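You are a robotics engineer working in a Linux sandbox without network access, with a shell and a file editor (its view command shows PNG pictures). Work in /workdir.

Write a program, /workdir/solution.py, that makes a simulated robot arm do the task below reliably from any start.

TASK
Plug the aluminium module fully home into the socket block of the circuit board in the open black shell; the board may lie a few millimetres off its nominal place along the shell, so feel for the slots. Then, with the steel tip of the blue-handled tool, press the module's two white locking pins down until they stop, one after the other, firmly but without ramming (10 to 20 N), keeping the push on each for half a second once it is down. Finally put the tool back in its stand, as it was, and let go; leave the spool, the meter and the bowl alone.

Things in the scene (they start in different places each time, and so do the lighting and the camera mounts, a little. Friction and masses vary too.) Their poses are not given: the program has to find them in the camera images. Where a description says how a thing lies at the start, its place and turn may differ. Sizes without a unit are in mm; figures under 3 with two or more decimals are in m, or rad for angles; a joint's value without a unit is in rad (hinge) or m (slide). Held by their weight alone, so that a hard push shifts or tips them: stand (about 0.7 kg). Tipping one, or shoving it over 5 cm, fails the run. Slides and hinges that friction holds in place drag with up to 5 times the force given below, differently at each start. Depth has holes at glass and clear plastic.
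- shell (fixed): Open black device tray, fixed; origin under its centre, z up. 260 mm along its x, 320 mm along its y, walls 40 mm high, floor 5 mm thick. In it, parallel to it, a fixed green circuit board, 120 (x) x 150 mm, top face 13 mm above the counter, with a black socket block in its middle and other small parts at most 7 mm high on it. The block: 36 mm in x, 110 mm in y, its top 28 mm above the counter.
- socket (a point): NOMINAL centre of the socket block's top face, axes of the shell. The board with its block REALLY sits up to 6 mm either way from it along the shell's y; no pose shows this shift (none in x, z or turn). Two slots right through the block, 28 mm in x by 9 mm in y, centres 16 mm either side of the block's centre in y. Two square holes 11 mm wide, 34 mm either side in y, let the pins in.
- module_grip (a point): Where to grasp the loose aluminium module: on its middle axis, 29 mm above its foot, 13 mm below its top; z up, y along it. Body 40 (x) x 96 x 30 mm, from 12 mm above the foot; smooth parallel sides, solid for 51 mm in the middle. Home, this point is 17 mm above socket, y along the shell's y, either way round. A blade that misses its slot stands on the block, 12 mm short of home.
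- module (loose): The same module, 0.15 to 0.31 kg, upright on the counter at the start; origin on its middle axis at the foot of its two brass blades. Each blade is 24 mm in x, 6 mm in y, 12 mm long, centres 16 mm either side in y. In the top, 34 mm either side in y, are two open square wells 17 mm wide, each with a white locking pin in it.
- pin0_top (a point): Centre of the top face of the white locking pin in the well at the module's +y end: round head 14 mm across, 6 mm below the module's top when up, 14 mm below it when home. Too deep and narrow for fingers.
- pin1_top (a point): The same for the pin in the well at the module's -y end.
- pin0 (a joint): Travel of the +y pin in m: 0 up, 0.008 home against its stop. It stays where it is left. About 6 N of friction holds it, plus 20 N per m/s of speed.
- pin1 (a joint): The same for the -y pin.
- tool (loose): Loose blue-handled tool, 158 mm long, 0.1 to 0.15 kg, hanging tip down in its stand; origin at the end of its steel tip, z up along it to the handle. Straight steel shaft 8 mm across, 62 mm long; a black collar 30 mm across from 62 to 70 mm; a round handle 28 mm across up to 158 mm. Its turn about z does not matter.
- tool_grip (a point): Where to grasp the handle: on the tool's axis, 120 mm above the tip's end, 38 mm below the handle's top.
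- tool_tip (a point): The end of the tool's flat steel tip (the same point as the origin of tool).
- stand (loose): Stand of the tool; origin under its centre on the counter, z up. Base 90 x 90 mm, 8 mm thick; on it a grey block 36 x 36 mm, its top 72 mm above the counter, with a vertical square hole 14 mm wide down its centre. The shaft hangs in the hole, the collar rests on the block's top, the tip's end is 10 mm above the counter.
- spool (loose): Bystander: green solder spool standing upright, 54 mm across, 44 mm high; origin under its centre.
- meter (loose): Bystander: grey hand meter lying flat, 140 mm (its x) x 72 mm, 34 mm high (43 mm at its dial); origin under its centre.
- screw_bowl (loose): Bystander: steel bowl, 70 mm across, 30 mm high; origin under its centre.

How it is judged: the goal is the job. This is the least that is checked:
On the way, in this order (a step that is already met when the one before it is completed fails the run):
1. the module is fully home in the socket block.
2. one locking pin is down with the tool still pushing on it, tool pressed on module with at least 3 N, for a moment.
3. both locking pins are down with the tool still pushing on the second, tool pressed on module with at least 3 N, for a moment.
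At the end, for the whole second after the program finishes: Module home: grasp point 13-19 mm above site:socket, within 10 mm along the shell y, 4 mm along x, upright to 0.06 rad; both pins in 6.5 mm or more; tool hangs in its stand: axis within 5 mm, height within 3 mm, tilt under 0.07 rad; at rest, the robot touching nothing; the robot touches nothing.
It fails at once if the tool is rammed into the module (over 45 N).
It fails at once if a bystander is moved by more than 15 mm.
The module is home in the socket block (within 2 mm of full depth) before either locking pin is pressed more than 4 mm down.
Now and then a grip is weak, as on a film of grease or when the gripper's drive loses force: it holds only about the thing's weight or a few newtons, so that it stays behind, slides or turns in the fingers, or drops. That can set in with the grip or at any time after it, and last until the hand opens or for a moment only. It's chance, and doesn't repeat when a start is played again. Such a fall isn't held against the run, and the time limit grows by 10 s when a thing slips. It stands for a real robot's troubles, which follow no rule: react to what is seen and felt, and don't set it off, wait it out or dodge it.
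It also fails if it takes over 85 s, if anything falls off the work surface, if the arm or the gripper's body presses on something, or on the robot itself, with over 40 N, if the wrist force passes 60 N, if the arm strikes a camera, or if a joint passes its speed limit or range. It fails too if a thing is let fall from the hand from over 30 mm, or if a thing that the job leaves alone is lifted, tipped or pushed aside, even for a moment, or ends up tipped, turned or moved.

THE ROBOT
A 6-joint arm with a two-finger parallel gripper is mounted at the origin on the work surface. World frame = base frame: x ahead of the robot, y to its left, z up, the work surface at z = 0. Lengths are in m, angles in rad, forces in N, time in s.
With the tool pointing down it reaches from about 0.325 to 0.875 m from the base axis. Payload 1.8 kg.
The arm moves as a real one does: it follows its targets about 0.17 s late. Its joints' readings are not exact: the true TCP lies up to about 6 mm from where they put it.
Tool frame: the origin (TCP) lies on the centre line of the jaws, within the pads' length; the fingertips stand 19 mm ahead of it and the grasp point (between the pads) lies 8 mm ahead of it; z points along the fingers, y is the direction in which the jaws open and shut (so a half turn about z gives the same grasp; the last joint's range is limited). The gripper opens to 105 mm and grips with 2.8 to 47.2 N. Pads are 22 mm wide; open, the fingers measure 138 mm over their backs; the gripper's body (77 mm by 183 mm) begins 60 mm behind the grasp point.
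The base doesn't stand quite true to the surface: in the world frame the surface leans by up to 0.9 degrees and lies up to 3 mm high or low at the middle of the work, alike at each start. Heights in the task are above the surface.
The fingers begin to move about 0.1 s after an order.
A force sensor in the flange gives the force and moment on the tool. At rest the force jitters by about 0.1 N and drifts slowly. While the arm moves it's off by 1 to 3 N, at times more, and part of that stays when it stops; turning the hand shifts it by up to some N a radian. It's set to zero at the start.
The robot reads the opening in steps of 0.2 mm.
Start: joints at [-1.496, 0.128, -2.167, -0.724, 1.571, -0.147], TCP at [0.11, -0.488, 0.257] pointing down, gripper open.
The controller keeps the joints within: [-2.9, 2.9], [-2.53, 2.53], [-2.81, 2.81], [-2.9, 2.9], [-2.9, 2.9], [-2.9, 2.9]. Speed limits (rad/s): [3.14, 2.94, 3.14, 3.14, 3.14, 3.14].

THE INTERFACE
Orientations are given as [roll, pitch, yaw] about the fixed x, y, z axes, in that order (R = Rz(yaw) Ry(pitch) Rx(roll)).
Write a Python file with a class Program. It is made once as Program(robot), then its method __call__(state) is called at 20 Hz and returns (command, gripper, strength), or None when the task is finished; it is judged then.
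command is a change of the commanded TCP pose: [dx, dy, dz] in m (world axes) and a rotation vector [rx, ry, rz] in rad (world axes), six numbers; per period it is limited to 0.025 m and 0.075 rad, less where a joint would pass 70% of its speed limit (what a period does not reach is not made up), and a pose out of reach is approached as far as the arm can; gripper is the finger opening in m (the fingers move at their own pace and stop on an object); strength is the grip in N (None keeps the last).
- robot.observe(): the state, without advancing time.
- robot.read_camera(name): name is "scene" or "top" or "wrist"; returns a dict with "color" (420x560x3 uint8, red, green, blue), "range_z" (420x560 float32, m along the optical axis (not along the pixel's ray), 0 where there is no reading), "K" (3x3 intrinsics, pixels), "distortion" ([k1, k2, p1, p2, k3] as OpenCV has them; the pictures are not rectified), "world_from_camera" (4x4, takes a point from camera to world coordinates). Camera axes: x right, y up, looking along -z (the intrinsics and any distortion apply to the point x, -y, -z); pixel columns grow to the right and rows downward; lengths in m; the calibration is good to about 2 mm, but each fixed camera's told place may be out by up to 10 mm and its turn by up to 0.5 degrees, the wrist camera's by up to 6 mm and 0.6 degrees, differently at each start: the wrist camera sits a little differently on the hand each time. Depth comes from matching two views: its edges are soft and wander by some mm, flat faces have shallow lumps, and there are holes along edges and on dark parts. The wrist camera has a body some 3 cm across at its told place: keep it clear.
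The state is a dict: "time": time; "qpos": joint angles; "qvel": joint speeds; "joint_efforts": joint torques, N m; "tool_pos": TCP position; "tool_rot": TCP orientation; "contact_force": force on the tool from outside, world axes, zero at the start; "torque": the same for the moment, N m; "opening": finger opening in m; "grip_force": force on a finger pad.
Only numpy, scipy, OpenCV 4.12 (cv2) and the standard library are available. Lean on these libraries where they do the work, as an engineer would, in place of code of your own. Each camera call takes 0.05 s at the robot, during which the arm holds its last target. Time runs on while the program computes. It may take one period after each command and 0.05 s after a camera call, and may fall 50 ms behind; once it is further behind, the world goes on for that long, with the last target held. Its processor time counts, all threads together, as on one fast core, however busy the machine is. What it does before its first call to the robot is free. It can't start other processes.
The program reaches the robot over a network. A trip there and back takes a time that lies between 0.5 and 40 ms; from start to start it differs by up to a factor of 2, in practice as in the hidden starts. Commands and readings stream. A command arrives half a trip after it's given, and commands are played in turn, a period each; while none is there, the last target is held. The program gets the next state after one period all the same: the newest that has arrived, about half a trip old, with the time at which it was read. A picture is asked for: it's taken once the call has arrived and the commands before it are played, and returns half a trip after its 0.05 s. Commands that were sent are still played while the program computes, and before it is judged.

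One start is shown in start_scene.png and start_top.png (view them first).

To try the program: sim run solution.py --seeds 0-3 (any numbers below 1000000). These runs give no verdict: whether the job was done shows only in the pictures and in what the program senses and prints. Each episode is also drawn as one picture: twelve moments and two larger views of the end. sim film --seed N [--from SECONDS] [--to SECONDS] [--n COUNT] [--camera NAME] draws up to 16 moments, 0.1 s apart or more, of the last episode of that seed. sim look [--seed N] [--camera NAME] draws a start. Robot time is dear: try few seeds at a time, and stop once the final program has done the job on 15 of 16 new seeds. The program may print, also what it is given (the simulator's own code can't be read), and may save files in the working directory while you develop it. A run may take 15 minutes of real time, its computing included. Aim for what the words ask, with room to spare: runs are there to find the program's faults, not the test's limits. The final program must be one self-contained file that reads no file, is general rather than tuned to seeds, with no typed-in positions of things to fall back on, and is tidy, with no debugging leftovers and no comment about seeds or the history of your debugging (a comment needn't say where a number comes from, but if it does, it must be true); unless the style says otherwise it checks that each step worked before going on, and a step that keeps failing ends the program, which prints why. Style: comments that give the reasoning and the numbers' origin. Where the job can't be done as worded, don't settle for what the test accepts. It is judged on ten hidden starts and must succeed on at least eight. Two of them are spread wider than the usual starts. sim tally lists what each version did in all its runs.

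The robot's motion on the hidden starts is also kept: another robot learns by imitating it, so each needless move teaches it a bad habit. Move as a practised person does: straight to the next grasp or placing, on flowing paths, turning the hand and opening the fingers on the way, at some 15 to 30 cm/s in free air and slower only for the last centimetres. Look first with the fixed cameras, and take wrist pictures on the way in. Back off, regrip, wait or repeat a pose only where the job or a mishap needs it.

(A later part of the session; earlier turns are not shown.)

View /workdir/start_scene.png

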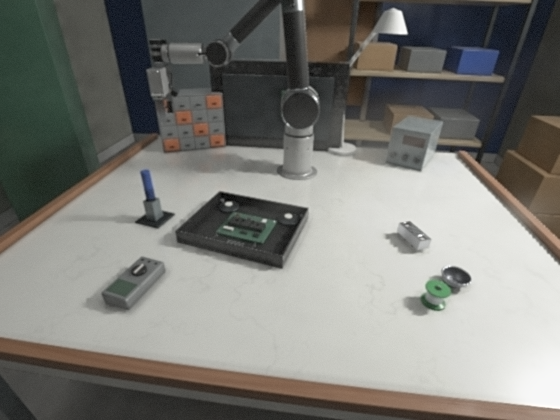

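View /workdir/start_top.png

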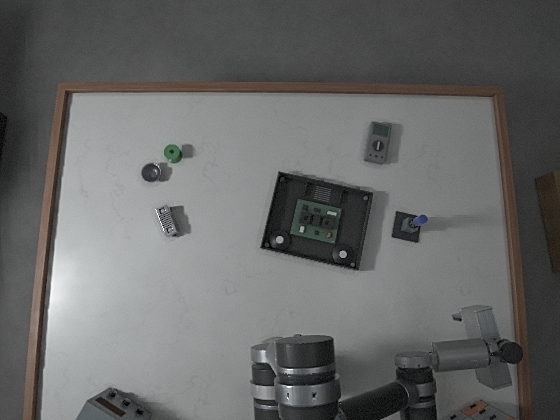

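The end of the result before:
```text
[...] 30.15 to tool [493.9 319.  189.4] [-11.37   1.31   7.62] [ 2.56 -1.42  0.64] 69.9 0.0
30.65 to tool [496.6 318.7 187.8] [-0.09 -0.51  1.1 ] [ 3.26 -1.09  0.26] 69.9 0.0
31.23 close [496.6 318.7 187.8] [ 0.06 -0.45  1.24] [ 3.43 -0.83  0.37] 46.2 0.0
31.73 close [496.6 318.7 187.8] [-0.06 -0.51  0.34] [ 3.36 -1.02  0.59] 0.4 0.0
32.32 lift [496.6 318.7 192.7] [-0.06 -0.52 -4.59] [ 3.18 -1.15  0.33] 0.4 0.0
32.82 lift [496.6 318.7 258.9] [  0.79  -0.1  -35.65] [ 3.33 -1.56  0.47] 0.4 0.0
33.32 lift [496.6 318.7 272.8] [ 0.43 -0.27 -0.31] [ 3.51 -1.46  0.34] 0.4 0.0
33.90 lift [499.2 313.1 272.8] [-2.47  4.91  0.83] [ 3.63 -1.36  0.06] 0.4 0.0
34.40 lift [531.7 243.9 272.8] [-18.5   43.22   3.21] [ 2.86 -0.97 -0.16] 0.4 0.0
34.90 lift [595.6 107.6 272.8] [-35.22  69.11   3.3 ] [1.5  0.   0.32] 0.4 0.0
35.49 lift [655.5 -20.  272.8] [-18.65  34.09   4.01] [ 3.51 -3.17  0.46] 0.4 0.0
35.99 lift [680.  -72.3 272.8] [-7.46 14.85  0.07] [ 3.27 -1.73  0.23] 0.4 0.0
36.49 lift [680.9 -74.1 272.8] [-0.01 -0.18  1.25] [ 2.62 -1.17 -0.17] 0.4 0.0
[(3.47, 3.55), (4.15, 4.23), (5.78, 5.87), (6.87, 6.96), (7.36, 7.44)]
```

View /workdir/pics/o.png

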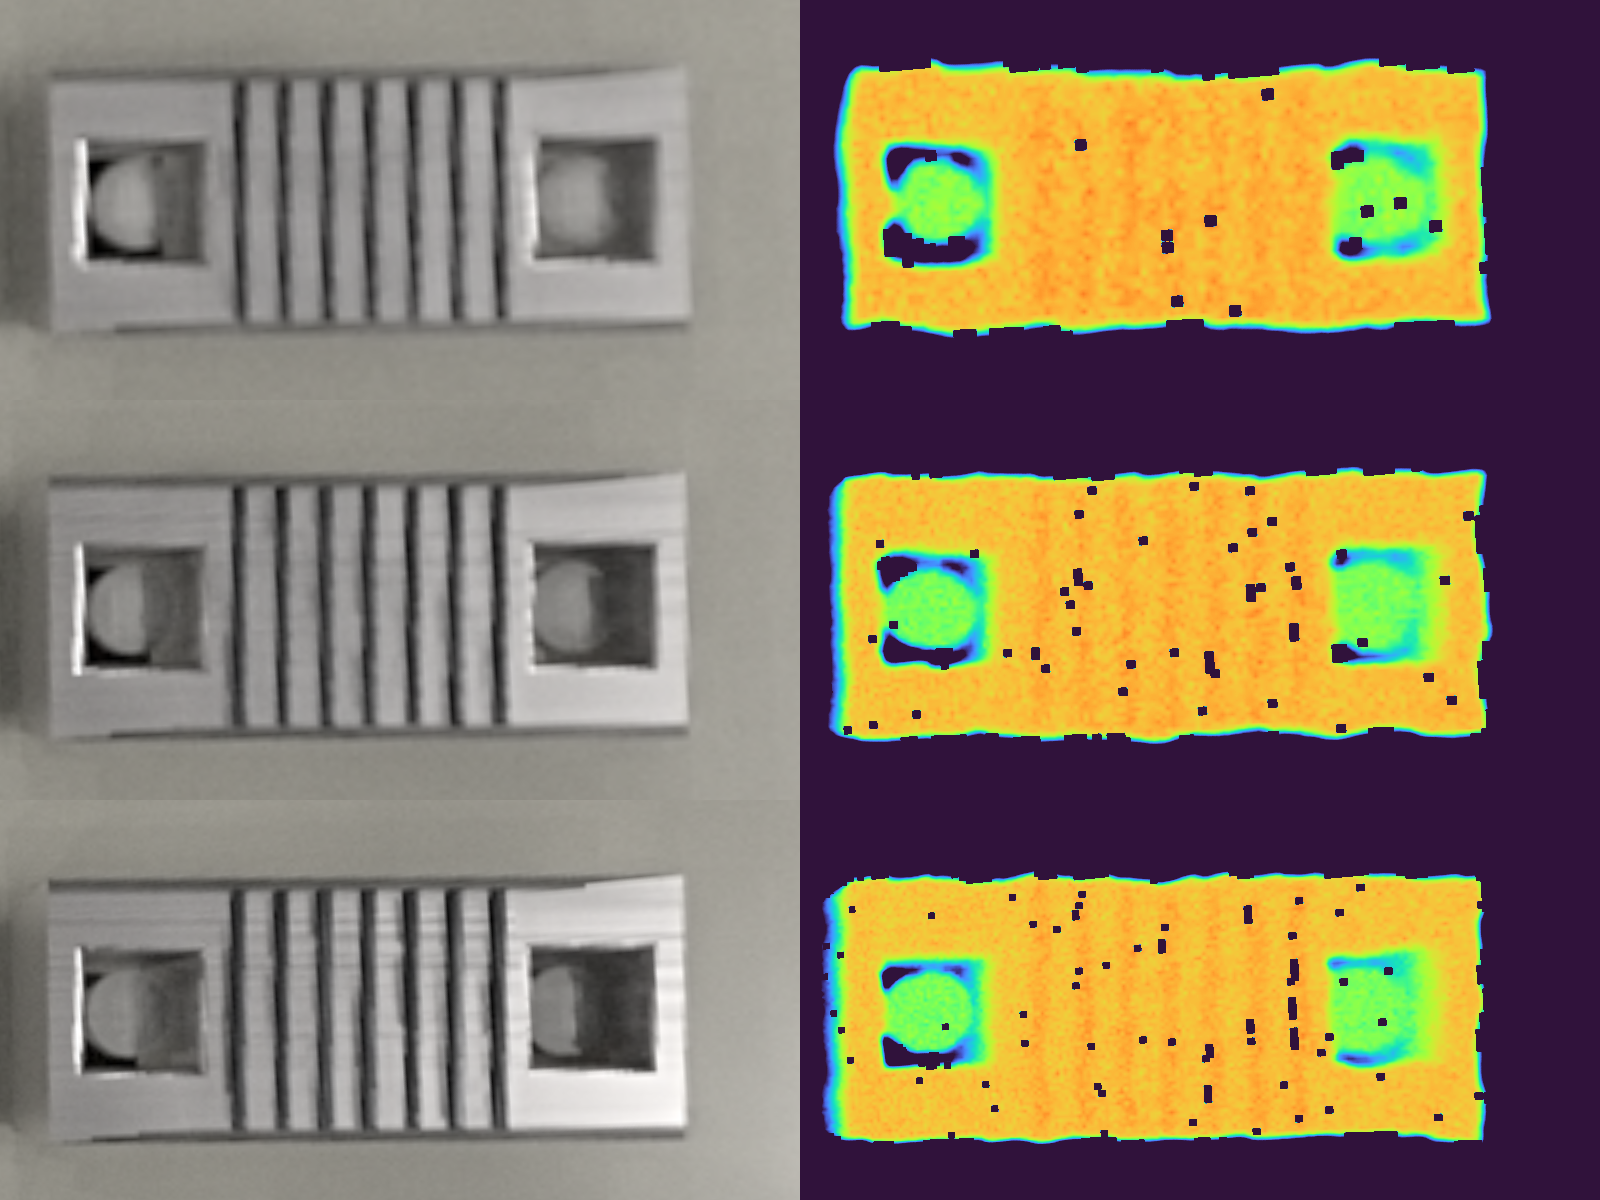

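```bash
cd /workdir; cat > solution.py <<'E'
"""Plug the module into its socket, press both locking pins with the tool, put the tool back.

The fixed cameras give a rough layout (good to 1-2 cm). Each thing is then measured with the
wrist camera on the way in. That camera rides on the hand, so the arm's own error of up to
6 mm drops out; the error of its mount is measured at the start, from the finger pads. The
last millimetres of every contact are left to the force sensor.

Frames: everything is worked out in the counter's frame (z up, 0 on the surface). The "hand"
frame is the tool frame turned over: z up, x towards the wrist camera, y across the jaws.
The frames of the things lie on their top faces, x along the long side. Units: m, rad, N, s.
Sizes are from the task's description unless they are marked as measured.
"""
from collections import deque

import cv2
import numpy as np
from scipy import ndimage
from scipy.optimize import least_squares
from scipy.spatial.transform import Rotation

cv2.setNumThreads(1)

MM = 0.001
PERIOD = 0.05

# Things.
MODULE_SIZE = np.array([96, 40]) * MM
MODULE_TOP = 42 * MM            # above the foot of the blades
MODULE_GRIP = 13 * MM           # below the top
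BLADE = 12 * MM
WELL_AT, WELL_WIDTH = 34 * MM, 17 * MM
RIB_PITCH = 6.5 * MM            # measured: seven dark ribs, centred on the module's top
PIN_UP, PIN_TRAVEL = 6 * MM, 8 * MM
BOARD_SIZE = np.array([150, 120]) * MM
BOARD_TOP, BLOCK_TOP = 13 * MM, 28 * MM
HOME_TOP = BLOCK_TOP - BLADE + MODULE_TOP - BOARD_TOP   # plugged module's top above the board
SHELL_SIZE = np.array([320, 260]) * MM
TOOL_LENGTH, TOOL_GRIP, HANDLE_RADIUS = 158 * MM, 38 * MM, 14 * MM
TOOL_TOP = 168 * MM             # of the handle, with the tool hanging in its stand
SHAFT = 62 * MM

# Hand and arm.
GRASP_AHEAD, TIPS_AHEAD = 8 * MM, 19 * MM
GRIP = 45.0                     # near the most: the tool has to pass the push on by friction
CLEAR_OPENING = 32 * MM         # opened this much wider than the thing to be grasped
SPEED, TURN_SPEED = 0.28, 1.1   # in free air; the controller allows 0.5 m/s and 1.5 rad/s
RAMP = 0.45                     # time to reach those speeds
MIN_RADIUS = 0.36               # paths keep outside the 0.325 m that the arm cannot reach
MAX_TWIST = 2.55                # last joint's 2.9 rad, less the arm's sideways offset and a margin
FEEL_SPEED = 0.015              # with 0.17 s of lag an unforeseen stop is overrun by 2.5 mm at most
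FORCE_GAIN = 0.25 * MM          # m/s per N; slow enough for that lag at a measured 7-10 N/mm
PRESS = 15.0                    # middle of the 10 to 20 N asked for
HOLD = 0.6                      # the half second asked for, and two periods to spare
TRIES = 4


class Mishap(Exception):
    """A step did not work; it may be tried again."""


class Failure(Exception):
    """The job cannot go on."""


# ------------------------------------------------------------------------------ geometry

def frame(x=0.0, y=0.0, z=0.0, yaw=0.0, pitch=0.0, roll=0.0):
    pose = np.eye(4)
    pose[:3, :3] = Rotation.from_euler("ZYX", [yaw, pitch, roll]).as_matrix()
    pose[:3, 3] = x, y, z
    return pose


def coords(pose):
    """The inverse of frame()."""
    return np.r_[pose[:3, 3], Rotation.from_matrix(pose[:3, :3]).as_euler("ZYX")]


def apply(pose, points):
    return points @ pose[:3, :3].T.astype(points.dtype) + pose[:3, 3].astype(points.dtype)


def wrap(angle, period=2 * np.pi):
    return (angle + period / 2) % period - period / 2


def tipped(normal):
    """The least rotation that takes z to the normal."""
    pose = np.eye(4)
    pose[:3, :3] = Rotation.align_vectors([normal], [[0, 0, 1]])[0].as_matrix()
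    return pose


def fit_plane(points, bands):
    """(a, b, c) of z = a x + b y + c, fitted again to the points within each band in turn."""
    design = np.c_[points[:, :2], np.ones(len(points))]
    plane = np.array([0, 0, np.median(points[:, 2])])
    for band in bands:
        near = abs(points[:, 2] - design @ plane) < band
        plane = np.linalg.lstsq(design[near], points[near, 2], rcond=None)[0]
    return plane


def bounding_box(xy):
    """Centre, length, width and direction of the smallest rectangle round the points."""
    centre, (length, width), angle = cv2.minAreaRect(xy.astype(np.float32))
    if length < width:
        length, width, angle = width, length, angle + 90
    return np.array(centre), length, width, np.radians(angle)


inv = np.linalg.inv
FLIP = frame(roll=np.pi)        # tool frame <-> hand frame; also y-up camera <-> OpenCV camera


# ------------------------------------------------------------------------------ pictures

class View:
    """One picture with its camera's pose (OpenCV axes) and, for the wrist, the hand's."""

    ray_tables = {}

    def __init__(self, name, shot, pose, hand=None):
        self.color, self.depth = shot["color"], shot["range_z"]
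        self.K, self.distortion = np.array(shot["K"]), np.array(shot["distortion"], float)
        self.pose, self.hand = pose, hand
        self.valid = self.depth > 0
        if name not in self.ray_tables:
            v, u = np.indices(self.depth.shape, np.float32)
            flat = cv2.undistortPoints(np.dstack([u, v]).reshape(-1, 1, 2), self.K, self.distortion)
            self.ray_tables[name] = np.dstack([flat.reshape(*u.shape, 2), np.ones_like(u)])
        self.rays = self.ray_tables[name]

    def cloud(self, origin=np.eye(4)):
        """Every pixel's point, in the frame `origin`."""
        return cv2.transform(self.rays * self.depth[..., None], (inv(origin) @ self.pose)[:3])

    def project(self, points):
        """Pixels of points. Written out because cv2.projectPoints is slow on large grids."""
        local = apply(inv(self.pose), points)
        x, y = local[..., 0] / local[..., 2], local[..., 1] / local[..., 2]
        k1, k2, p1, p2, k3 = self.distortion
        r2 = x * x + y * y
        radial = 1 + r2 * (k1 + r2 * (k2 + r2 * k3))
        u = x * radial + 2 * p1 * x * y + p2 * (r2 + 2 * x * x)
        v = y * radial + 2 * p2 * x * y + p1 * (r2 + 2 * y * y)
        return np.stack([u, v], -1) * np.diag(self.K)[:2] + self.K[:2, 2]

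    def flatten(self, image, pose, half_size, step=MM):
        """The image as it lies on the xy plane of `pose`; columns run along x."""
        x, y = plan_grid(half_size, step)
        return sample(image, self.project(apply(pose, np.dstack([x, y, 0 * x]))))

    def grey(self):
        return cv2.cvtColor(self.color, cv2.COLOR_RGB2GRAY).astype(np.float32)

    def green(self):
        return cv2.transform(self.color.astype(np.float32), np.array([[-0.5, 1, -0.5]]))


def plan_grid(half_size, step=MM):
    nx, ny = np.round(np.asarray(half_size) / step).astype(int)
    return np.meshgrid(np.arange(-nx, nx + 1) * step, np.arange(-ny, ny + 1) * step)


def sample(image, pixels):
    return cv2.remap(image, pixels.astype(np.float32), None, cv2.INTER_LINEAR)


def grow(mask, pixels):
    return cv2.dilate(mask.astype(np.uint8), np.ones((2 * pixels + 1,) * 2, np.uint8)) > 0


def stencil(half_size, inside, rim=6 * MM):
    """+1 on a face, -1 in its holes and on a rim round it, on a 1 mm grid."""
    x, y = plan_grid(np.asarray(half_size) + rim, MM / 4)
    fine = np.where(inside(x, y), 1, -1).astype(np.float32)
    return cv2.GaussianBlur(fine, (0, 0), 2)[::4, ::4].copy()


MODULE_STENCIL = stencil(MODULE_SIZE / 2, lambda x, y: (
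    (abs(x) < MODULE_SIZE[0] / 2) & (abs(y) < MODULE_SIZE[1] / 2)
    & (np.maximum(abs(abs(x) - WELL_AT), abs(y)) > WELL_WIDTH / 2)))
BOARD_STENCIL = stencil(BOARD_SIZE / 2, lambda x, y: (
    (abs(x) < BOARD_SIZE[0] / 2) & (abs(y) < BOARD_SIZE[1] / 2)), rim=10 * MM)
HANDLE_STENCIL = stencil([HANDLE_RADIUS] * 2, lambda x, y: np.hypot(x, y) < HANDLE_RADIUS)


def match(view, evidence, pose, shape, slack, turns=(0.0,)):
    """Slide and turn a stencil on the plane of `pose` to where the evidence fits it best.

    The evidence is +1 on the face, -1 beside it and 0 where the view is blocked. Returns the
    pose and the fit, which is 1 for a perfect match with nothing hidden.
    """
    half = (np.array(shape.shape[::-1]) // 2 + round(slack / MM)) * MM
    plan = view.flatten(evidence.astype(np.float32), pose, half)
    middle = tuple(half / MM)
    best = None
    for turn in turns:
        spin = cv2.getRotationMatrix2D(middle, np.degrees(turn), 1)
        fit = cv2.matchTemplate(cv2.warpAffine(plan, spin, plan.shape[::-1]), shape, cv2.TM_CCORR)
        if best is None or fit.max() > best[0].max():
            best = fit, turn
    fit, turn = best
    # The centroid of the peak's cap places it to a fraction of the grid.
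    cap = np.maximum(fit - fit.max() + 0.04 * abs(shape).sum(), 0)
    blobs = ndimage.label(cap)[0]
    row, column = ndimage.center_of_mass(cap, blobs, blobs.flat[fit.argmax()])
    x, y = (np.array([column, row]) - fit.shape[0] // 2) * MM
    return pose @ frame(yaw=turn) @ frame(x, y), fit.max() / abs(shape).sum()


def face_evidence(view, pose, band=2.5 * MM):
    """+1 where depth lies on the xy plane of `pose`, -1 beyond it, 0 if hidden or unknown."""
    height = view.cloud(pose)[..., 2]
    known = view.valid & ~grow(view.valid & (height > 2 * band), 2)
    return np.where(height > -band, 1, -1) * known


def outline(segments, step):
    """Points on (start, end, outward direction) segments, and each one's outward direction."""
    points, outward = [], []
    for start, end, direction in segments:
        count = int(np.linalg.norm(np.subtract(end, start)) / step) + 1
        points.append(np.linspace(start, end, count))
        outward.append(np.tile(direction, (count, 1)))
    tangents = np.vstack([np.gradient(p, axis=0) for p in points])
    return np.vstack(points), tangents, np.vstack(outward)


def edge_normals(view, points, tangents, outward):
    pixels = view.project(points)
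    normals = (view.project(points + tangents) - pixels)[:, ::-1] * [1, -1]
    side = ((view.project(points + MM * outward) - pixels) * normals).sum(1)
    return normals * (np.sign(side) / np.linalg.norm(normals, axis=1))[:, None]


def snap(image, pixels, normals, reach):
    """The steepest rise of the image within `reach` pixels along each normal, and its size."""
    steps = np.arange(-reach, reach + 0.1, 0.25)
    line = pixels[:, None] + steps[:, None] * normals[:, None]
    rise = sample(image, line + normals[:, None]) - sample(image, line - normals[:, None])
    rise = ndimage.gaussian_filter1d(rise, 2, axis=1)
    best = rise.argmax(1)
    return pixels + steps[best, None] * normals, rise.max(1) * (best % (len(steps) - 1) > 0)


def fit_edges(project, start, found, normals):
    """The parameters for which project(parameters) lies on the edges found."""
    return least_squares(lambda p: ((project(p) - found) * normals).sum(1), start,
                         loss="soft_l1", f_scale=0.5, x_scale=MM, xtol=1e-4, max_nfev=12).x


# ------------------------------------------------------------------------------ finding things

def mount_error(view, opening):
    """How far the wrist camera sits from its told place; `view` is in the hand's frame.

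    The dark pads stand out against the counter. They are 22 mm wide and, as measured in the
    pictures, reach from 11 mm below the TCP to 30 mm above it.
    """
    edge, low, high, gap = 11 * MM, -11 * MM, 30 * MM, opening / 2
    segments = []
    for side in (1, -1):
        inner, outer = side * (gap + MM), side * (gap + 6 * MM)
        segments += [((edge, inner, low), (edge, outer, low), (1, 0, 0)),
                     ((-edge, inner, high), (-edge, outer, high), (-1, 0, 0)),
                     ((-edge, side * gap, low + 6 * MM), (-edge, side * gap, high - 3 * MM),
                      (0, -side, 0))]
    points, tangents, outward = outline(segments, 0.7 * MM)
    normals = edge_normals(view, points, tangents, outward)
    image = np.log(view.grey() + 20)
    # Try every whole millimetre of the 6 mm that the mount may be out, then refine.
    shifts = np.mgrid[-7:8, -7:8, -7:8].reshape(3, -1, 1).transpose(1, 2, 0) * MM
    pixels, soft = view.project(points - shifts), cv2.GaussianBlur(image, (0, 0), 1)
    contrast = sample(soft, pixels + 2 * normals) - sample(soft, pixels - 2 * normals)
    shift = shifts[np.clip(contrast, -0.5, 0.5).mean(1).argmax(), 0]
    for reach in (4, 2.5):
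        found, rise = snap(image, view.project(points - shift), normals, reach)
        good = rise > 0.1
        if good.mean() < 0.6:
            raise Failure("the finger pads are not seen, so the wrist camera cannot be calibrated")
        shift = fit_edges(lambda s: view.project(points[good] - s), shift, found[good], normals[good])
    return shift


def within_work_area(points):
    """Ahead of the base and within reach, with some 10 cm to spare for the things' size."""
    radius = np.hypot(points[..., 0], points[..., 1])
    return (radius > 0.25) & (radius < 0.97) & (points[..., 0] > 0.1)


def counter_plane(view):
    points = view.cloud()[::4, ::4][view.valid[::4, ::4]]
    points = points[within_work_area(points) & (abs(points[:, 2]) < 35 * MM)]
    return fit_plane(points, np.array([20, 10, 6, 5]) * MM)


class Survey:
    """The rough layout from the top camera. Heights are above the counter as it sees it."""

    def __init__(self, view):
        self.view = view
        a, b, c = counter_plane(view)
        self.ground = frame(z=c) @ tipped([-a, -b, 1])
        self.points = view.cloud(self.ground)
        self.height = self.points[..., 2]
        self.seen = view.valid & within_work_area(self.points)
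        # The counter is white, which takes out the colour and the strength of the light.
        color = cv2.GaussianBlur(view.color, (5, 5), 0).astype(np.float32)
        color /= np.median(color[self.seen & (abs(self.height) < 5 * MM)][::20], axis=0)
        red, green, blue = cv2.split(color)
        self.green = (green - (red + blue) / 2) / (green + 0.1)     # measured: board 0.08 to 0.17
        self.blue = (blue - red) / (blue + 0.1)

    def board(self):
        """The largest green patch. Dark parts lack depth, so rays are cut at the board's height."""
        camera = inv(self.ground) @ self.view.pose
        rays = cv2.transform(self.view.rays, camera[:3, :3])
        points = camera[:3, 3] + rays * (BOARD_TOP - camera[2, 3]) / rays[..., 2:]
        mask = within_work_area(points) & (self.green > 0.045)
        mask &= ~self.view.valid | (self.height > -20 * MM)
        blobs, count = ndimage.label(ndimage.binary_opening(mask, np.ones((3, 3))))
        if count:
            patch = blobs == 1 + np.bincount(blobs.ravel())[1:].argmax()
            patch &= self.green > np.percentile(self.green[patch], 75) / 2
            centre, length, width, yaw = bounding_box(points[patch][:, :2])
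            if np.allclose([length, width], BOARD_SIZE + 10 * MM, atol=25 * MM):   # colour bleeds
                return frame(*centre, BOARD_TOP, yaw)
        raise Failure("the circuit board is not seen")

    def module(self, board):
        """The raised patch outside the shell that is nearest to the module in size and height."""
        in_shell = (abs(apply(inv(board), self.points)[..., :2]) < SHELL_SIZE / 2 + 12 * MM).all(-1)
        blobs, _ = ndimage.label(self.seen & ~in_shell & (self.height > 24 * MM))
        best, least = None, 30 * MM         # measured: module under 12 mm, bystanders over 45
        for label in np.flatnonzero(np.bincount(blobs.ravel())[1:] > 60) + 1:
            points = self.points[blobs == label]
            centre, length, width, yaw = bounding_box(points[:, :2])
            top = np.percentile(points[:, 2], 75)
            misfit = np.linalg.norm([*([length, width] - MODULE_SIZE), 2 * (top - MODULE_TOP)])
            if misfit < least:
                best, least = frame(*centre, MODULE_TOP, yaw), misfit
        if best is None:
            raise Failure("the module is not seen")
        return best

    def handle(self):
        """The top of the only blue thing that is so tall."""
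        mask = self.seen & (self.blue > 0.12) & (abs(self.height - TOOL_TOP + 10 * MM) < 25 * MM)
        if mask.sum() < 10:
            raise Failure("the tool is not seen in its stand")
        return frame(*np.median(self.points[mask][:, :2], axis=0), TOOL_TOP)


def main_plane(points, max_tilt):
    """Pose of the plane that holds the most points (RANSAC), with its origin on the z axis."""
    points = points[::len(points) // 1500 + 1].astype(float)
    a, b, c = points[np.random.default_rng(0).integers(len(points), size=(3, 150))]
    normals = np.cross(b - a, c - a)
    normals *= (np.sign(normals[:, 2]) / (np.linalg.norm(normals, axis=1) + 1e-12))[:, None]
    near = abs(points @ normals.T - (a * normals).sum(1)) < 1.5 * MM
    support = near.sum(0) * (normals[:, 2] > np.cos(max_tilt))
    if support.max() < 30:
        return None
    slope_x, slope_y, height = fit_plane(points[near[:, support.argmax()]], [1, 1.5 * MM])
    return frame(z=height) @ tipped([-slope_x, -slope_y, 1])


def find_module(view, guess, slack=25 * MM, rise=15 * MM, max_tilt=0.15, max_turn=0.14):
    """The module's top face near `guess`, or None: its plane and outline from depth, and the
    place along its length, where depth edges are biased, from the ribs."""
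    points = view.cloud(guess)[::2, ::2][view.valid[::2, ::2]]
    points = points[(abs(points) < [*(MODULE_SIZE / 2 + slack / 2), rise]).all(1)]
    plane = main_plane(points, max_tilt) if len(points) > 100 else None
    if plane is None:
        return None
    evidence = face_evidence(view, guess @ plane)
    pose, fit = match(view, evidence, guess @ plane, MODULE_STENCIL, slack,
                      np.arange(-max_turn, max_turn + 0.01, 0.035))
    if fit < 0.5:
        return None
    half = (3.5 * RIB_PITCH, 15 * MM)
    if view.flatten(evidence.astype(np.float32), pose, half).mean() > 0.9:
        x, y = plan_grid(half, MM / 2)
        ribs = view.flatten(view.grey(), pose, half, MM / 2)
        wave = (ribs.mean() - ribs) * np.hanning(x.shape[1]) * np.exp(2j * np.pi * x / RIB_PITCH)
        whole = wave.sum()
        slant = np.polyfit(y[:, 0], np.angle(wave.sum(1) / whole), 1)[0]
        pose = pose @ frame(x=np.angle(whole) * RIB_PITCH / (2 * np.pi),
                            yaw=-slant * RIB_PITCH / (2 * np.pi))
    return pose


def find_board(view, guess, slack=25 * MM):
    """The board's top face near `guess`, or None, from as much of its outline as is in sight."""
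    points, green = view.cloud(guess), cv2.GaussianBlur(view.green(), (0, 0), 0.8)
    near = view.valid & (abs(points[..., 2]) < 12 * MM)
    near &= (abs(points[..., 0]) < BOARD_SIZE[0] / 2) & (abs(points[..., 1]) < BOARD_SIZE[1] / 2)
    if near.sum() < 500:
        return None
    level = np.percentile(green[near], 75)
    height = np.median(points[..., 2][near & (green >= level)])
    pose = guess @ frame(z=height)
    clear = ~grow(view.valid & (points[..., 2] > height + 20 * MM), 4)
    evidence = np.clip(2 * green / level - 1, -1, 1) * clear
    pose, _ = match(view, evidence, pose, BOARD_STENCIL, slack, np.arange(-2, 3) * 0.03)

    x, y = BOARD_SIZE / 2
    cut = 4 * MM                            # corners are rounded off by the blur
    segments = [((s * x, cut - y, 0), (s * x, y - cut, 0), (s, 0, 0)) for s in (1, -1)]
    segments += [((cut - x, s * y, 0), (x - cut, s * y, 0), (0, s, 0)) for s in (1, -1)]
    rim, tangents, outward = outline(segments, 2 * MM)
    for reach in (6, 3):
        points = apply(pose, rim)
        normals = edge_normals(view, points, tangents @ pose[:3, :3].T, outward @ pose[:3, :3].T)
        found, rise = snap(-green, view.project(points), normals, reach)
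        good = (rise > 0.15 * level) & (sample(clear.astype(np.float32), found[None])[0] > 0.99)
        if abs(outward[good]).sum(0)[:2].min() < 15:        # 3 cm of an end and of a side
            return None
        dx, dy, turn = fit_edges(
            lambda p: view.project(apply(pose @ frame(p[0], p[1], yaw=p[2]), rim[good])),
            np.zeros(3), found[good], normals[good])
        pose = pose @ frame(dx, dy, yaw=turn)
    return pose


def find_handle(view, guess, slack=25 * MM):
    """The top face of the upright tool's handle near `guess`, or None."""
    points = view.cloud(guess)
    near = view.valid & (np.hypot(points[..., 0], points[..., 1]) < HANDLE_RADIUS + slack)
    heights = points[..., 2][near & (abs(points[..., 2]) < 12 * MM)]
    if len(heights) < 150:
        return None
    counts, edges = np.histogram(heights, np.arange(-12, 12.1, 1.5) * MM)
    top = np.median(heights[abs(heights - edges[counts.argmax()] - 0.75 * MM) < 2 * MM])
    pose = guess @ frame(z=top)
    pose, fit = match(view, face_evidence(view, pose), pose, HANDLE_STENCIL, slack)
    return pose if fit > 0.5 else None


# ------------------------------------------------------------------------------ motion

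class Stroke:
    """One smooth move of the hand's six coordinates. Strokes add up where they overlap, which
    rounds the corners of a path and lets a correction blend into a move that is under way."""

    def __init__(self, change, start, duration, bow=0.0):
        self.change, self.start, self.duration, self.bow = change, start, duration, bow
        self.end = start + duration

    def progress(self, time):
        """0 to 1, at a steady speed between two half-cosine ramps."""
        ramp = min(RAMP, self.duration / 2)

        def run_up(t):
            within = np.clip(t, 0, ramp)
            return (within - ramp / np.pi * np.sin(np.pi * within / ramp)) / 2 + np.maximum(t - ramp, 0)

        t = np.clip(time - self.start, 0, self.duration)
        return (run_up(t) - run_up(t - self.duration + ramp)) / (self.duration - ramp)

    def remaining(self, time):
        done = self.progress(time)
        return self.change * (1 - done) - self.bow * 4 * done * (1 - done)


def stroke_time(distance, speed):
    return distance / speed + RAMP if distance > speed * RAMP else 2 * np.sqrt(distance * RAMP / speed)


class Arm:
    """The hand's commanded path and its senses, in the counter's frame.

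    The methods that take time are generators, which yield one command per period.
    """

    def __init__(self, robot):
        self.robot = robot
        self.counter = np.eye(4)            # the counter's frame in the world
        self.strokes, self.clock = [], 0.0
        self.opening, self.held_width = None, None
        self.forces, self.tare = deque(maxlen=5), np.zeros(3)

    def sense(self, state):
        self.state = state
        tool = frame(*state["tool_pos"], *state["tool_rot"][::-1])
        self.hand = inv(self.counter) @ tool @ FLIP
        self.forces.append(np.array(state["contact_force"]))

    def calibrate(self):
        """Find the wrist camera's mount and the counter; returns the top camera's view."""
        shots = {name: self.robot.read_camera(name) for name in ("wrist", "scene", "top")}
        told = inv(self.hand) @ shots["wrist"]["world_from_camera"] @ FLIP
        shift = mount_error(View("wrist", shots["wrist"], told), self.state["opening"])
        self.told_mount, self.mount = told, frame(*shift) @ told
        # Each camera may be turned by half a degree, so the lean is the mean of all three. The
        # height is the wrist camera's, as that shares the arm's error.
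        planes = [counter_plane(self.view(name, shot)) for name, shot in shots.items()]
        lean = np.mean(planes, axis=0)[:2]
        height = planes[0][2] + (planes[0][:2] - lean) @ self.hand[:2, 3]
        self.counter = frame(z=height) @ tipped([*-lean, 1])
        self.sense(self.state)
        self.goal = coords(self.hand)
        self.sent = self.goal.copy()
        self.opening = self.state["opening"]
        return self.view("top", shots["top"])

    def view(self, name, shot):
        camera = inv(self.counter) @ shot["world_from_camera"] @ FLIP
        if name != "wrist":
            return View(name, shot, camera)
        hand = camera @ inv(self.told_mount)
        return View(name, shot, hand @ self.mount, hand)

    def look(self, name="wrist"):
        return self.view(name, self.robot.read_camera(name))

    @property
    def z(self):
        return self.hand[2, 3]

    @property
    def force(self):
        return self.forces[-1] - self.tare

    def zero_force(self):
        """The sensor wanders by some N with every move, so it is zeroed just before a contact."""
        self.tare = np.median(self.forces, axis=0)

    def step(self):
        self.clock += PERIOD
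        self.strokes = [s for s in self.strokes if s.end > self.clock]
        target = self.goal - sum(s.remaining(self.clock) for s in self.strokes)
        before, after = self.counter @ frame(*self.sent), self.counter @ frame(*target)
        turn = Rotation.from_matrix(after[:3, :3] @ before[:3, :3].T).as_rotvec()
        self.sent = target
        yield np.r_[after[:3, 3] - before[:3, 3], turn], self.opening, GRIP
        if self.held_width and self.state["opening"] < self.held_width - 8 * MM:
            self.held_width = None
            self.halt()
            raise Mishap("it slipped out of the fingers")

    def run(self, leave=0.0):
        """Play the strokes until only `leave` seconds of them are left."""
        while any(s.end - self.clock > leave for s in self.strokes):
            yield from self.step()

    def wait(self, seconds):
        for _ in range(round(seconds / PERIOD)):
            yield from self.step()

    def settle(self, within=1.5 * MM):
        """Play all strokes and let the arm catch up."""
        yield from self.run()
        for _ in range(6):
            if np.linalg.norm(self.hand[:3, 3] - self.goal[:3]) < within:
                break
            yield from self.step()

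    def halt(self):
        self.strokes, self.goal = [], self.sent.copy()

    def rebase(self):
        """At rest: take out what the sum of the commands has drifted from the arm's reading."""
        error = self.hand[:3, 3] - self.sent[:3]
        self.sent[:3] += error
        self.goal[:3] += error

    def add(self, change, delay, duration, bow=0.0):
        stroke = Stroke(change, self.clock + delay, max(duration, 0.25), bow)
        self.strokes.append(stroke)
        self.goal = self.goal + change
        return stroke

    def lift_to(self, z, delay=0.0, speed=SPEED):
        change = np.array([0, 0, z - self.goal[2], 0, 0, 0])
        return self.add(change, delay, stroke_time(abs(change[2]), speed))

    def glide_to(self, pose, delay=0.0, at_least=0.0):
        """Move across to `pose` and turn the hand to it, the way round that the wrist allows."""
        target = coords(pose)
        bearing = np.arctan2(target[1], target[0])
        target[3] = bearing + wrap(target[3] - bearing)
        change = (target - self.goal) * [1, 1, 0, 1, 1, 1]
        # A straight line may cut too near the base: then bow it outwards.
        share = np.linspace(0, 1, 21)[:, None]
        line, bow = self.goal[:2] + share * change[:2], np.zeros(6)
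        least = min(MIN_RADIUS, *np.linalg.norm(line[[0, -1]], axis=1)) - MM
        while np.linalg.norm(line + 4 * share * (1 - share) * bow[:2], axis=1).min() < least:
            bow[:2] += 10 * MM * line[10] / np.linalg.norm(line[10])
        duration = max(stroke_time(np.linalg.norm(change[:2]), SPEED),
                       stroke_time(np.linalg.norm(change[3:]), TURN_SPEED), at_least)
        return self.add(change, delay, duration, bow)

    def land_after(self, glide, z, lag=0.2, not_before=0.0):
        """Go down to z during the end of a glide, to finish `lag` seconds after it."""
        delay = glide.end + lag - self.clock - stroke_time(abs(z - self.goal[2]), SPEED)
        return self.lift_to(z, max(delay, not_before, 0))

    def creep(self, down, across=(0, 0)):
        """One period at the given speeds."""
        self.goal[:3] += np.array([*across, -down]) * PERIOD
        yield from self.step()

    def feel_down(self, z, limit, speed=FEEL_SPEED):
        """Go down to z; returns False, having stopped, if the force passes `limit` first."""
        while self.goal[2] > z + 1e-6:
            if self.force[2] > limit:
                self.stop_here()
                return False
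            yield from self.creep(min(speed, (self.goal[2] - z) / PERIOD))
        return True

    def stop_here(self):
        """Take back the part of the descent that the lagging arm has not made yet."""
        self.halt()
        self.goal[2] = max(self.goal[2], self.z - 0.5 * MM)

    def lean(self, force, across=(0, 0)):
        """One period of pushing down with `force`."""
        yield from self.creep(FORCE_GAIN * (force - self.force[2]), across)

    def grasp(self, width):
        self.opening = 0.0
        for _ in range(25):
            before = self.state["opening"]
            yield from self.step()
            if self.state["grip_force"] > 1 and abs(self.state["opening"] - before) < 0.3 * MM:
                break
        if abs(self.state["opening"] - width) > 5 * MM:
            raise Mishap(f"the fingers closed to {self.state['opening'] / MM:.0f} mm")
        self.held_width = self.state["opening"]
        self.rebase()

    def release(self, opening):
        self.held_width, self.opening = None, opening
        start = self.state["opening"]
        for _ in range(15):
            yield from self.step()
            if self.state["opening"] > min(start + 8 * MM, opening - MM):
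                break


# ------------------------------------------------------------------------------ the job

def twist(pose):
    """About the last joint's angle with the hand at `pose`."""
    x, y, _, yaw = coords(pose)[:4]
    return wrap(yaw - np.arctan2(y, x))


def either_way(pose):
    """The pose and its half turn, as far as the last joint can reach them."""
    return [p for p in (pose, pose @ frame(yaw=np.pi)) if abs(twist(p)) < MAX_TWIST]


def level(pose):
    return frame(*coords(pose)[:4])


class Program:
    def __init__(self, robot):
        self.arm = Arm(robot)
        self.commands = self.job()

    def __call__(self, state):
        self.arm.sense(state)
        try:
            return next(self.commands, None)
        except (Failure, Mishap) as reason:
            print(f"Stopped: {reason}.")
            return None

    def report(self, text):
        print(f"{self.arm.state['time']:5.1f} s  {text}")

    def job(self):
        survey = Survey(self.arm.calibrate())
        self.board, self.handle = survey.board(), survey.handle()
        self.module = survey.module(self.board)
        yield from self.pick_module()
        yield from self.plug_module()
        yield from self.pick_tool()
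        yield from self.press_pins()
        yield from self.return_tool()
        self.report("done")

    def sight(self, find, guess, name):
        """Measure a thing on the way in; failing that, once more from the end of the move."""
        pose = find(self.arm.look(), guess)
        if pose is None:
            yield from self.arm.settle()
            pose = find(self.arm.look(), guess)
        if pose is None:
            raise Mishap(f"the {name} is not where it was expected")
        return pose

    def pick_module(self):
        arm = self.arm
        # Of the two ways round at the module and at the socket, take the least turning.
        now = twist(arm.hand)
        self.module, self.board = min(
            ((m, b) for m in either_way(self.module) for b in either_way(self.board)),
            key=lambda pair: abs(twist(pair[0]) - now) + 2 * abs(twist(pair[1]) - twist(pair[0])))
        arm.opening = MODULE_SIZE[1] + CLEAR_OPENING
        glide = arm.glide_to(self.module)
        # Stay above the tool's handle while the hand, 183 mm wide, is within 15 cm of it.
        times = np.arange(0, glide.duration, PERIOD)
        passing = [t for t in times if np.linalg.norm(
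            (arm.goal - glide.remaining(arm.clock + t))[:2] - self.handle[:2, 3]) < 0.15]
        arm.land_after(glide, self.module[2, 3] + 60 * MM, not_before=max(passing, default=0))
        yield from arm.run(leave=RAMP)
        rough = self.module
        self.module = level((yield from self.sight(find_module, rough, "module")))
        grasp = self.module @ frame(z=GRASP_AHEAD - MODULE_GRIP)
        arm.glide_to(grasp, at_least=0.4)
        arm.lift_to(grasp[2, 3], speed=0.15)
        yield from arm.settle(within=3 * MM)
        yield from arm.grasp(MODULE_SIZE[1])
        self.in_hand = inv(arm.hand) @ self.module
        # The top camera is out by much the same everywhere.
        offset = frame(*(self.module - rough)[:3, 3])
        self.board, self.handle = offset @ self.board, offset @ self.handle

    def sight_socket(self):
        """Measure the board and the held module in one picture; returns the hand's pose at home."""
        view = self.arm.look()
        module = find_module(view, view.hand @ self.in_hand, slack=15 * MM, rise=30 * MM,
                             max_tilt=0.7, max_turn=0)
        board = find_board(view, self.board)
        if module is not None:
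            # The jaws fix the rest: it can only slide between the pads or turn about their axis.
            x, y, z, _, pitch, _ = coords(inv(view.hand) @ module)
            self.in_hand = frame(x, y, z, pitch=pitch)
        if board is not None:
            self.board = board
        return self.board @ frame(z=HOME_TOP) @ inv(self.in_hand)

    def plug_module(self):
        arm = self.arm
        home = self.board @ frame(z=HOME_TOP) @ inv(self.in_hand)
        # The blades pass 20 mm above the tallest bystander (44 mm) and the shell's walls.
        rise = arm.lift_to(arm.goal[2] + 64 * MM)
        arm.glide_to(home, delay=0.55 * rise.duration)
        yield from arm.run(leave=0.25)
        home = self.sight_socket()
        arm.glide_to(home, at_least=0.4)
        arm.lift_to(home[2, 3] + BLADE + 5 * MM, delay=0.1, speed=0.12)
        yield from arm.run(leave=0.1)
        home = self.sight_socket()
        arm.glide_to(home)
        yield from arm.feel_down(home[2, 3] + BLADE + 3 * MM, np.inf)
        arm.zero_force()
        if not (yield from arm.feel_down(home[2, 3], 5.0)) and arm.z > home[2, 3] + 3 * MM:
            raise Mishap("the blades missed the slots")
        for _ in range(30):
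            yield from arm.creep(0.004)
            if arm.force[2] > 4:
                break
        self.report(f"module down {(arm.z - home[2, 3]) / MM:.1f}")
        self.module = arm.hand @ self.in_hand
        yield from arm.release(HANDLE_RADIUS * 2 + CLEAR_OPENING + 10 * MM)

    def over_handle(self):
        """The hand's pose on the handle. The tool is round, so the hand turns only if it must."""
        x, y, z = self.handle[:3, 3]
        bearing = np.arctan2(y, x)
        yaw = bearing + np.clip(self.arm.goal[3] - bearing, -MAX_TWIST, MAX_TWIST)
        return frame(x, y, z - TOOL_GRIP + GRASP_AHEAD, yaw)

    def pick_tool(self):
        arm = self.arm
        arm.lift_to(self.handle[2, 3] + TIPS_AHEAD + 22 * MM)
        yield from arm.wait(0.35)
        view = arm.look()
        module, board = find_module(view, self.module), find_board(view, self.board)
        self.report(f"seated {coords(inv(board) @ module)} {coords(inv(self.module) @ module)}")
        self.module = level(module)
        arm.glide_to(self.over_handle())
        yield from arm.run(leave=0.1)
        self.handle = yield from self.sight(find_handle, self.handle, "tool")
        self.stand = self.over_handle()
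        arm.glide_to(self.stand, at_least=0.35)
        arm.lift_to(self.stand[2, 3], speed=0.18)
        yield from arm.settle(within=3 * MM)
        yield from arm.grasp(2 * HANDLE_RADIUS - 4 * MM)
        self.stand = arm.hand
        self.tip = np.array([0, 0, self.handle[2, 3] - TOOL_LENGTH - arm.z])

    def press_pins(self):
        arm = self.arm
        rise = arm.lift_to(arm.goal[2] + SHAFT + 15 * MM)
        delay = rise.duration - 0.2
        for end in (-1, 1):
            rim = self.module @ frame(x=end * WELL_AT) @ frame(*-self.tip)
            glide = arm.glide_to(rim, delay)
            if end == -1:
                arm.land_after(glide, rim[2, 3] + 12 * MM, lag=0.1)
                yield from arm.run(leave=0.1)
                module = find_module(arm.look(), self.module)
                self.report(f"again {module is not None and coords(inv(self.module) @ module)}")
            arm.lift_to(rim[2, 3] + 3 * MM, delay=0 if end == -1 else glide.end - arm.clock - 0.15)
            yield from arm.run()
            yield from arm.feel_down(rim[2, 3], np.inf)
            arm.zero_force()
            yield from arm.feel_down(rim[2, 3] - PIN_UP - PIN_TRAVEL, 30)
            for _ in range(40):
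                yield from arm.lean(PRESS)
            self.report(f"pin {(rim[2, 3] - arm.z) / MM:.1f} {arm.force}")
            rise = arm.lift_to(rim[2, 3] + 10 * MM)
            delay = 0.25

    def return_tool(self):
        arm = self.arm
        mouth = self.stand[2, 3] + SHAFT
        arm.lift_to(mouth + 15 * MM)
        glide = arm.glide_to(self.stand, 0.25)
        yield from arm.run(leave=0.3)
        arm.look()
        arm.lift_to(mouth + 3 * MM, delay=0.1)
        yield from arm.run()
        yield from arm.feel_down(mouth, np.inf)
        arm.zero_force()
        if not (yield from arm.feel_down(mouth - 6 * MM, 5.0)):
            raise Mishap("the tip missed the stand's hole")
        arm.lift_to(self.stand[2, 3] + 4 * MM, speed=0.15)
        yield from arm.run()
        yield from arm.feel_down(self.stand[2, 3], 4.0)
        yield from arm.settle()
        yield from arm.release(2 * HANDLE_RADIUS + CLEAR_OPENING)
        arm.lift_to(self.handle[2, 3] + TIPS_AHEAD + 22 * MM)
        yield from arm.settle()
        handle = find_handle(arm.look(), self.handle)
        self.report(f"handle {coords(inv(self.handle) @ handle)}")
E
cat > dev/log.py <<'E'
"""dev wrapper: records states, commands and pictures"""
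import sys,pickle,os,traceback,time,numpy as np
sys.path.insert(0,'/workdir')
import solution as S
np.set_printoptions(precision=4,suppress=True,linewidth=200)
class Program(S.Program):
    def __init__(s,robot):
        super().__init__(robot);s.log=[];s.views=[];s.ct=[]
        look=s.arm.look
        def lk(name='wrist'):
            v=look(name);f=sys._getframe(1)
            s.views.append((f"{s.arm.state['time']:.1f} {f.f_code.co_name}",v,{k:np.copy(getattr(s,k)) for k in('module','board','handle','in_hand','tip','stand') if hasattr(s,k)}));return v
        s.arm.look=lk;s.setup()
    def setup(s):pass
    def tweak(s,c):return c
    def __call__(s,st):
        t=time.process_time()
        try:c=super().__call__(st)
        except Exception: print(traceback.format_exc());c=None
        s.ct.append(time.process_time()-t)
        a=s.arm;g=s.commands;names=[]
        while g is not None and hasattr(g,'gi_code'):names.append(g.gi_code.co_name);g=g.gi_yieldfrom
        if c is not None:
            c=s.tweak(c,) ;s.names=names
        if c is not None:s.log.append(dict(st=st,sent=a.sent.copy(),hand=a.hand,force=a.force,op=c[1],names=names))
        else:
            b=s.board[:2,3] if hasattr(s,'board') else [0,0]
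            n=len([f for f in os.listdir('/workdir/data') if f.startswith('r')]);fn='/workdir/data/r%03d_%d.pkl'%(n,os.getpid())
            for _,v,_ in s.views:v.rays=None
            pickle.dump((s.log,s.views,S.View.ray_tables),open(fn,'wb'));print(fn,'cpu',np.sort(s.ct)[::-1][:6].round(2))
        return c
E
cat > dev/t.py <<'E'
import sys,pickle,glob,time;sys.path.insert(0,'.')
from solution import *
np.set_printoptions(precision=4,suppress=True,linewidth=200)
class R:
    def __init__(s,d):s.d=d
    def read_camera(s,n):return s.d[n]
for f in sorted(glob.glob('data/start*')):
    d=pickle.load(open(f,'rb'));t=time.time();a=Arm(R(d));a.sense(d['state']);s=Survey(a.calibrate());b=s.board()
    print((a.mount-a.told_mount)[:3,3]*1e3,coords(a.counter)[2:],coords(b)[[0,1,3]],coords(s.module(b))[[0,1,3]],s.handle()[:2,3],round(time.time()-t,2))
    if f[10:12]=='00':a0=a;b0=b;m0=s.module(b);h0=s.handle()
log,shots,sh=pickle.load(open('data/ex0.pkl','rb'))
for i,(tag,shot,*_) in enumerate(shots):
    v=a0.view('wrist',shot);t=time.time()
    if i<7:p=find_module(v,m0)
    elif i in(21,22,23,24,25):p=find_handle(v,h0)
    else:p=find_board(v,b0)
    print(i,tag,None if p is None else coords(p),round(time.time()-t,3))
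E
python3 dev/t.py
```

```text
[ 2.6664  2.7019 -0.2584] [0.0076 0.     0.0099 0.0006] [ 0.6815 -0.0741  1.3427] [ 0.4426 -0.1971  1.6412] [0.4574 0.3196] 0.19
[ 2.0638 -3.2743  1.3519] [0.0073 0.     0.0095 0.002 ] [0.6505 0.0636 1.7704] [ 0.4571 -0.3995  2.5474] [0.5372 0.319 ] 0.11
[3.9074 1.3378 3.0491] [ 0.0078 -0.      0.01   -0.0004] [0.6322 0.0104 1.4037] [0.4577 0.3203 0.7321] [ 0.4407 -0.2085] 0.1
[-0.8638  0.9521 -0.2414] [ 0.0034 -0.      0.0089 -0.0048] [ 0.5506 -0.1096  1.608 ] [ 0.5074 -0.3676  2.9678] [0.5025 0.2374] 0.11
[-4.6691  1.9152  4.8651] [ 0.0052 -0.      0.0119 -0.0042] [ 0.5259 -0.0259  1.4769] [0.5186 0.2436 2.4869] [ 0.4945 -0.3185] 0.11
[-1.308   1.0515  6.7884] [ 0.0061 -0.      0.0124 -0.0016] [ 0.5849 -0.069   1.382 ] [0.5528 0.3162 2.9893] [ 0.5223 -0.3746] 0.09
[-0.4106  3.0678  0.8606] [ 0.0051 -0.      0.0087 -0.0034] [0.7064 0.0564 1.68  ] [ 0.3645 -0.3879  0.5879] [0.5349 0.3521] 0.09
[ 0.842  -1.6134  1.1849] [ 0.0047 -0.      0.0105 -0.0048] [0.461  0.1313 1.6961] [ 0.4455 -0.273   0.5047] [0.4576 0.3946] 0.08
[-0.0597 -0.7406  1.2357] [ 0.0074 -0.      0.0106 -0.0009] [ 0.6407 -0.0711  1.4574] [0.4593 0.1991 0.1859] [ 0.3735 -0.3681] 0.09
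[-0.1404  2.4969 -1.8676] [ 0.0044 -0.      0.0073 -0.0036] [0.6613 0.0688 1.5268] [ 0.4364 -0.2322  0.4212] [0.4086 0.392 ] 0.09
[-2.5082  0.1073 -1.6145] [ 0.0061 -0.      0.0054 -0.002 ] [ 0.5209 -0.0486  1.4178] [ 0.5344 -0.4321  0.6562] [0.3591 0.3478] 0.09
[4.3194 2.3127 4.2569] [ 0.0061 -0.      0.0161 -0.004 ] [ 0.508  -0.1119  1.3633] [ 0.3468 -0.3687  0.2968] [0.4268 0.415 ] 0.1
[ 3.2145 -2.9783  5.1348] [0.008  0.     0.0077 0.0007] [0.5683 0.0146 1.4028] [ 0.3727 -0.3896  0.0817] [0.5563 0.2605] 0.09
[-0.3124  3.5876 -0.2228] [ 0.002  -0.      0.0072 -0.0054] [0.6564 0.0262 1.4862] [0.5044 0.2827 1.6814] [ 0.6036 -0.2716] 0.09
[ 2.7019 -0.4764 -0.8241] [ 0.0051 -0.      0.0117 -0.0024] [0.4657 0.0278 1.5013] [0.5976 0.3066 0.4435] [ 0.5086 -0.4437] 0.1
[-1.2819 -4.843  -1.3942] [0.0077 0.     0.0104 0.0033] [ 0.6768 -0.0788  1.3706] [0.4025 0.2371 2.0484] [ 0.4504 -0.4018] 0.09
[2.1159 2.0384 1.1939] [ 0.0053 -0.      0.0082 -0.0016] [ 0.6266 -0.0505  1.7332] [ 0.4058 -0.2296  2.9178] [0.5507 0.3628] 0.09
[-4.1429 -0.5891 -1.3603] [ 0.0058 -0.      0.0121 -0.0026] [0.5753 0.0245 1.5245] [ 0.4693 -0.3693  2.062 ] [0.3732 0.4197] 0.09
[ 2.7668  1.314  -1.9048] [ 0.0051 -0.      0.0089 -0.0002] [0.6196 0.0668 1.3914] [ 0.5206 -0.2013  2.2921] [0.3962 0.3588] 0.11
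[ 0.7598 -2.6706  2.1759] [ 0.0054 -0.      0.0107 -0.0041] [0.5801 0.0535 1.3904] [0.4688 0.3944 1.2498] [ 0.4584 -0.3825] 0.1
0 to module moving [ 0.4381 -0.1929  0.0405  1.6446 -0.0083  0.0046] 0.022
1 to module moving [ 0.4386 -0.1933  0.04    1.6422 -0.0007 -0.0027] 0.015
2 to module moving [ 0.4385 -0.1935  0.0399  1.6414 -0.0017 -0.0006] 0.016
3 module [ 0.4376 -0.1939  0.0397  1.6467 -0.0057  0.0039] 0.016
4 to module moving [ 0.4374 -0.1939  0.0397  1.6423 -0.0015 -0.0067] 0.015
5 module [ 0.437  -0.1941  0.0396  1.6408  0.0006 -0.007 ] 0.015
6 pregrasp [ 0.4364 -0.1947  0.0395  1.6406  0.0048 -0.0049] 0.015
7 grasped None 0.003
8 lifted None 0.002
9 carry moving [ 0.6758 -0.0716  0.0102  1.3765  0.      0.    ] 0.025
10 carry moving [ 0.6766 -0.0715  0.0096  1.3671  0.      0.    ] 0.023
11 over None 0.014
12 hover [ 0.6765 -0.0713  0.0085  1.3635  0.      0.    ] 0.022
13 touch [ 0.6763 -0.0713  0.0084  1.3631  0.      0.    ] 0.023
14 released [ 0.6763 -0.0713  0.0084  1.3645  0.      0.    ] 0.023
15 release moving [ 0.6763 -0.0713  0.0084  1.3645  0.      0.    ] 0.024
16 left [ 0.6768 -0.0713  0.0086  1.3638  0.      0.    ] 0.024
17 release moving [ 0.6769 -0.0712  0.0087  1.3634  0.      0.    ] 0.023
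18 left [ 0.6778 -0.0711  0.009   1.364   0.      0.    ] 0.022
19 to tool moving [ 0.6778 -0.0703  0.0094  1.3637  0.      0.    ] 0.022
20 to tool moving None 0.014
21 tool [0.449  0.3256 0.1618 0.     0.     0.    ] 0.007
22 to tool moving [0.4494 0.3254 0.1617 0.     0.     0.    ] 0.005
23 pretool [0.4495 0.3249 0.1614 0.     0.     0.    ] 0.006
24 toolgrasp [0.4496 0.3252 0.1614 0.     0.     0.    ] 0.006
25 toolup [0.4509 0.3257 0.1617 0.     0.     0.    ] 0.006
26 lift moving [ 0.6785 -0.0704  0.0095  1.3636  0.      0.    ] 0.024
27 toolover [ 0.6784 -0.071   0.0093  1.3633  0.      0.    ] 0.023
```

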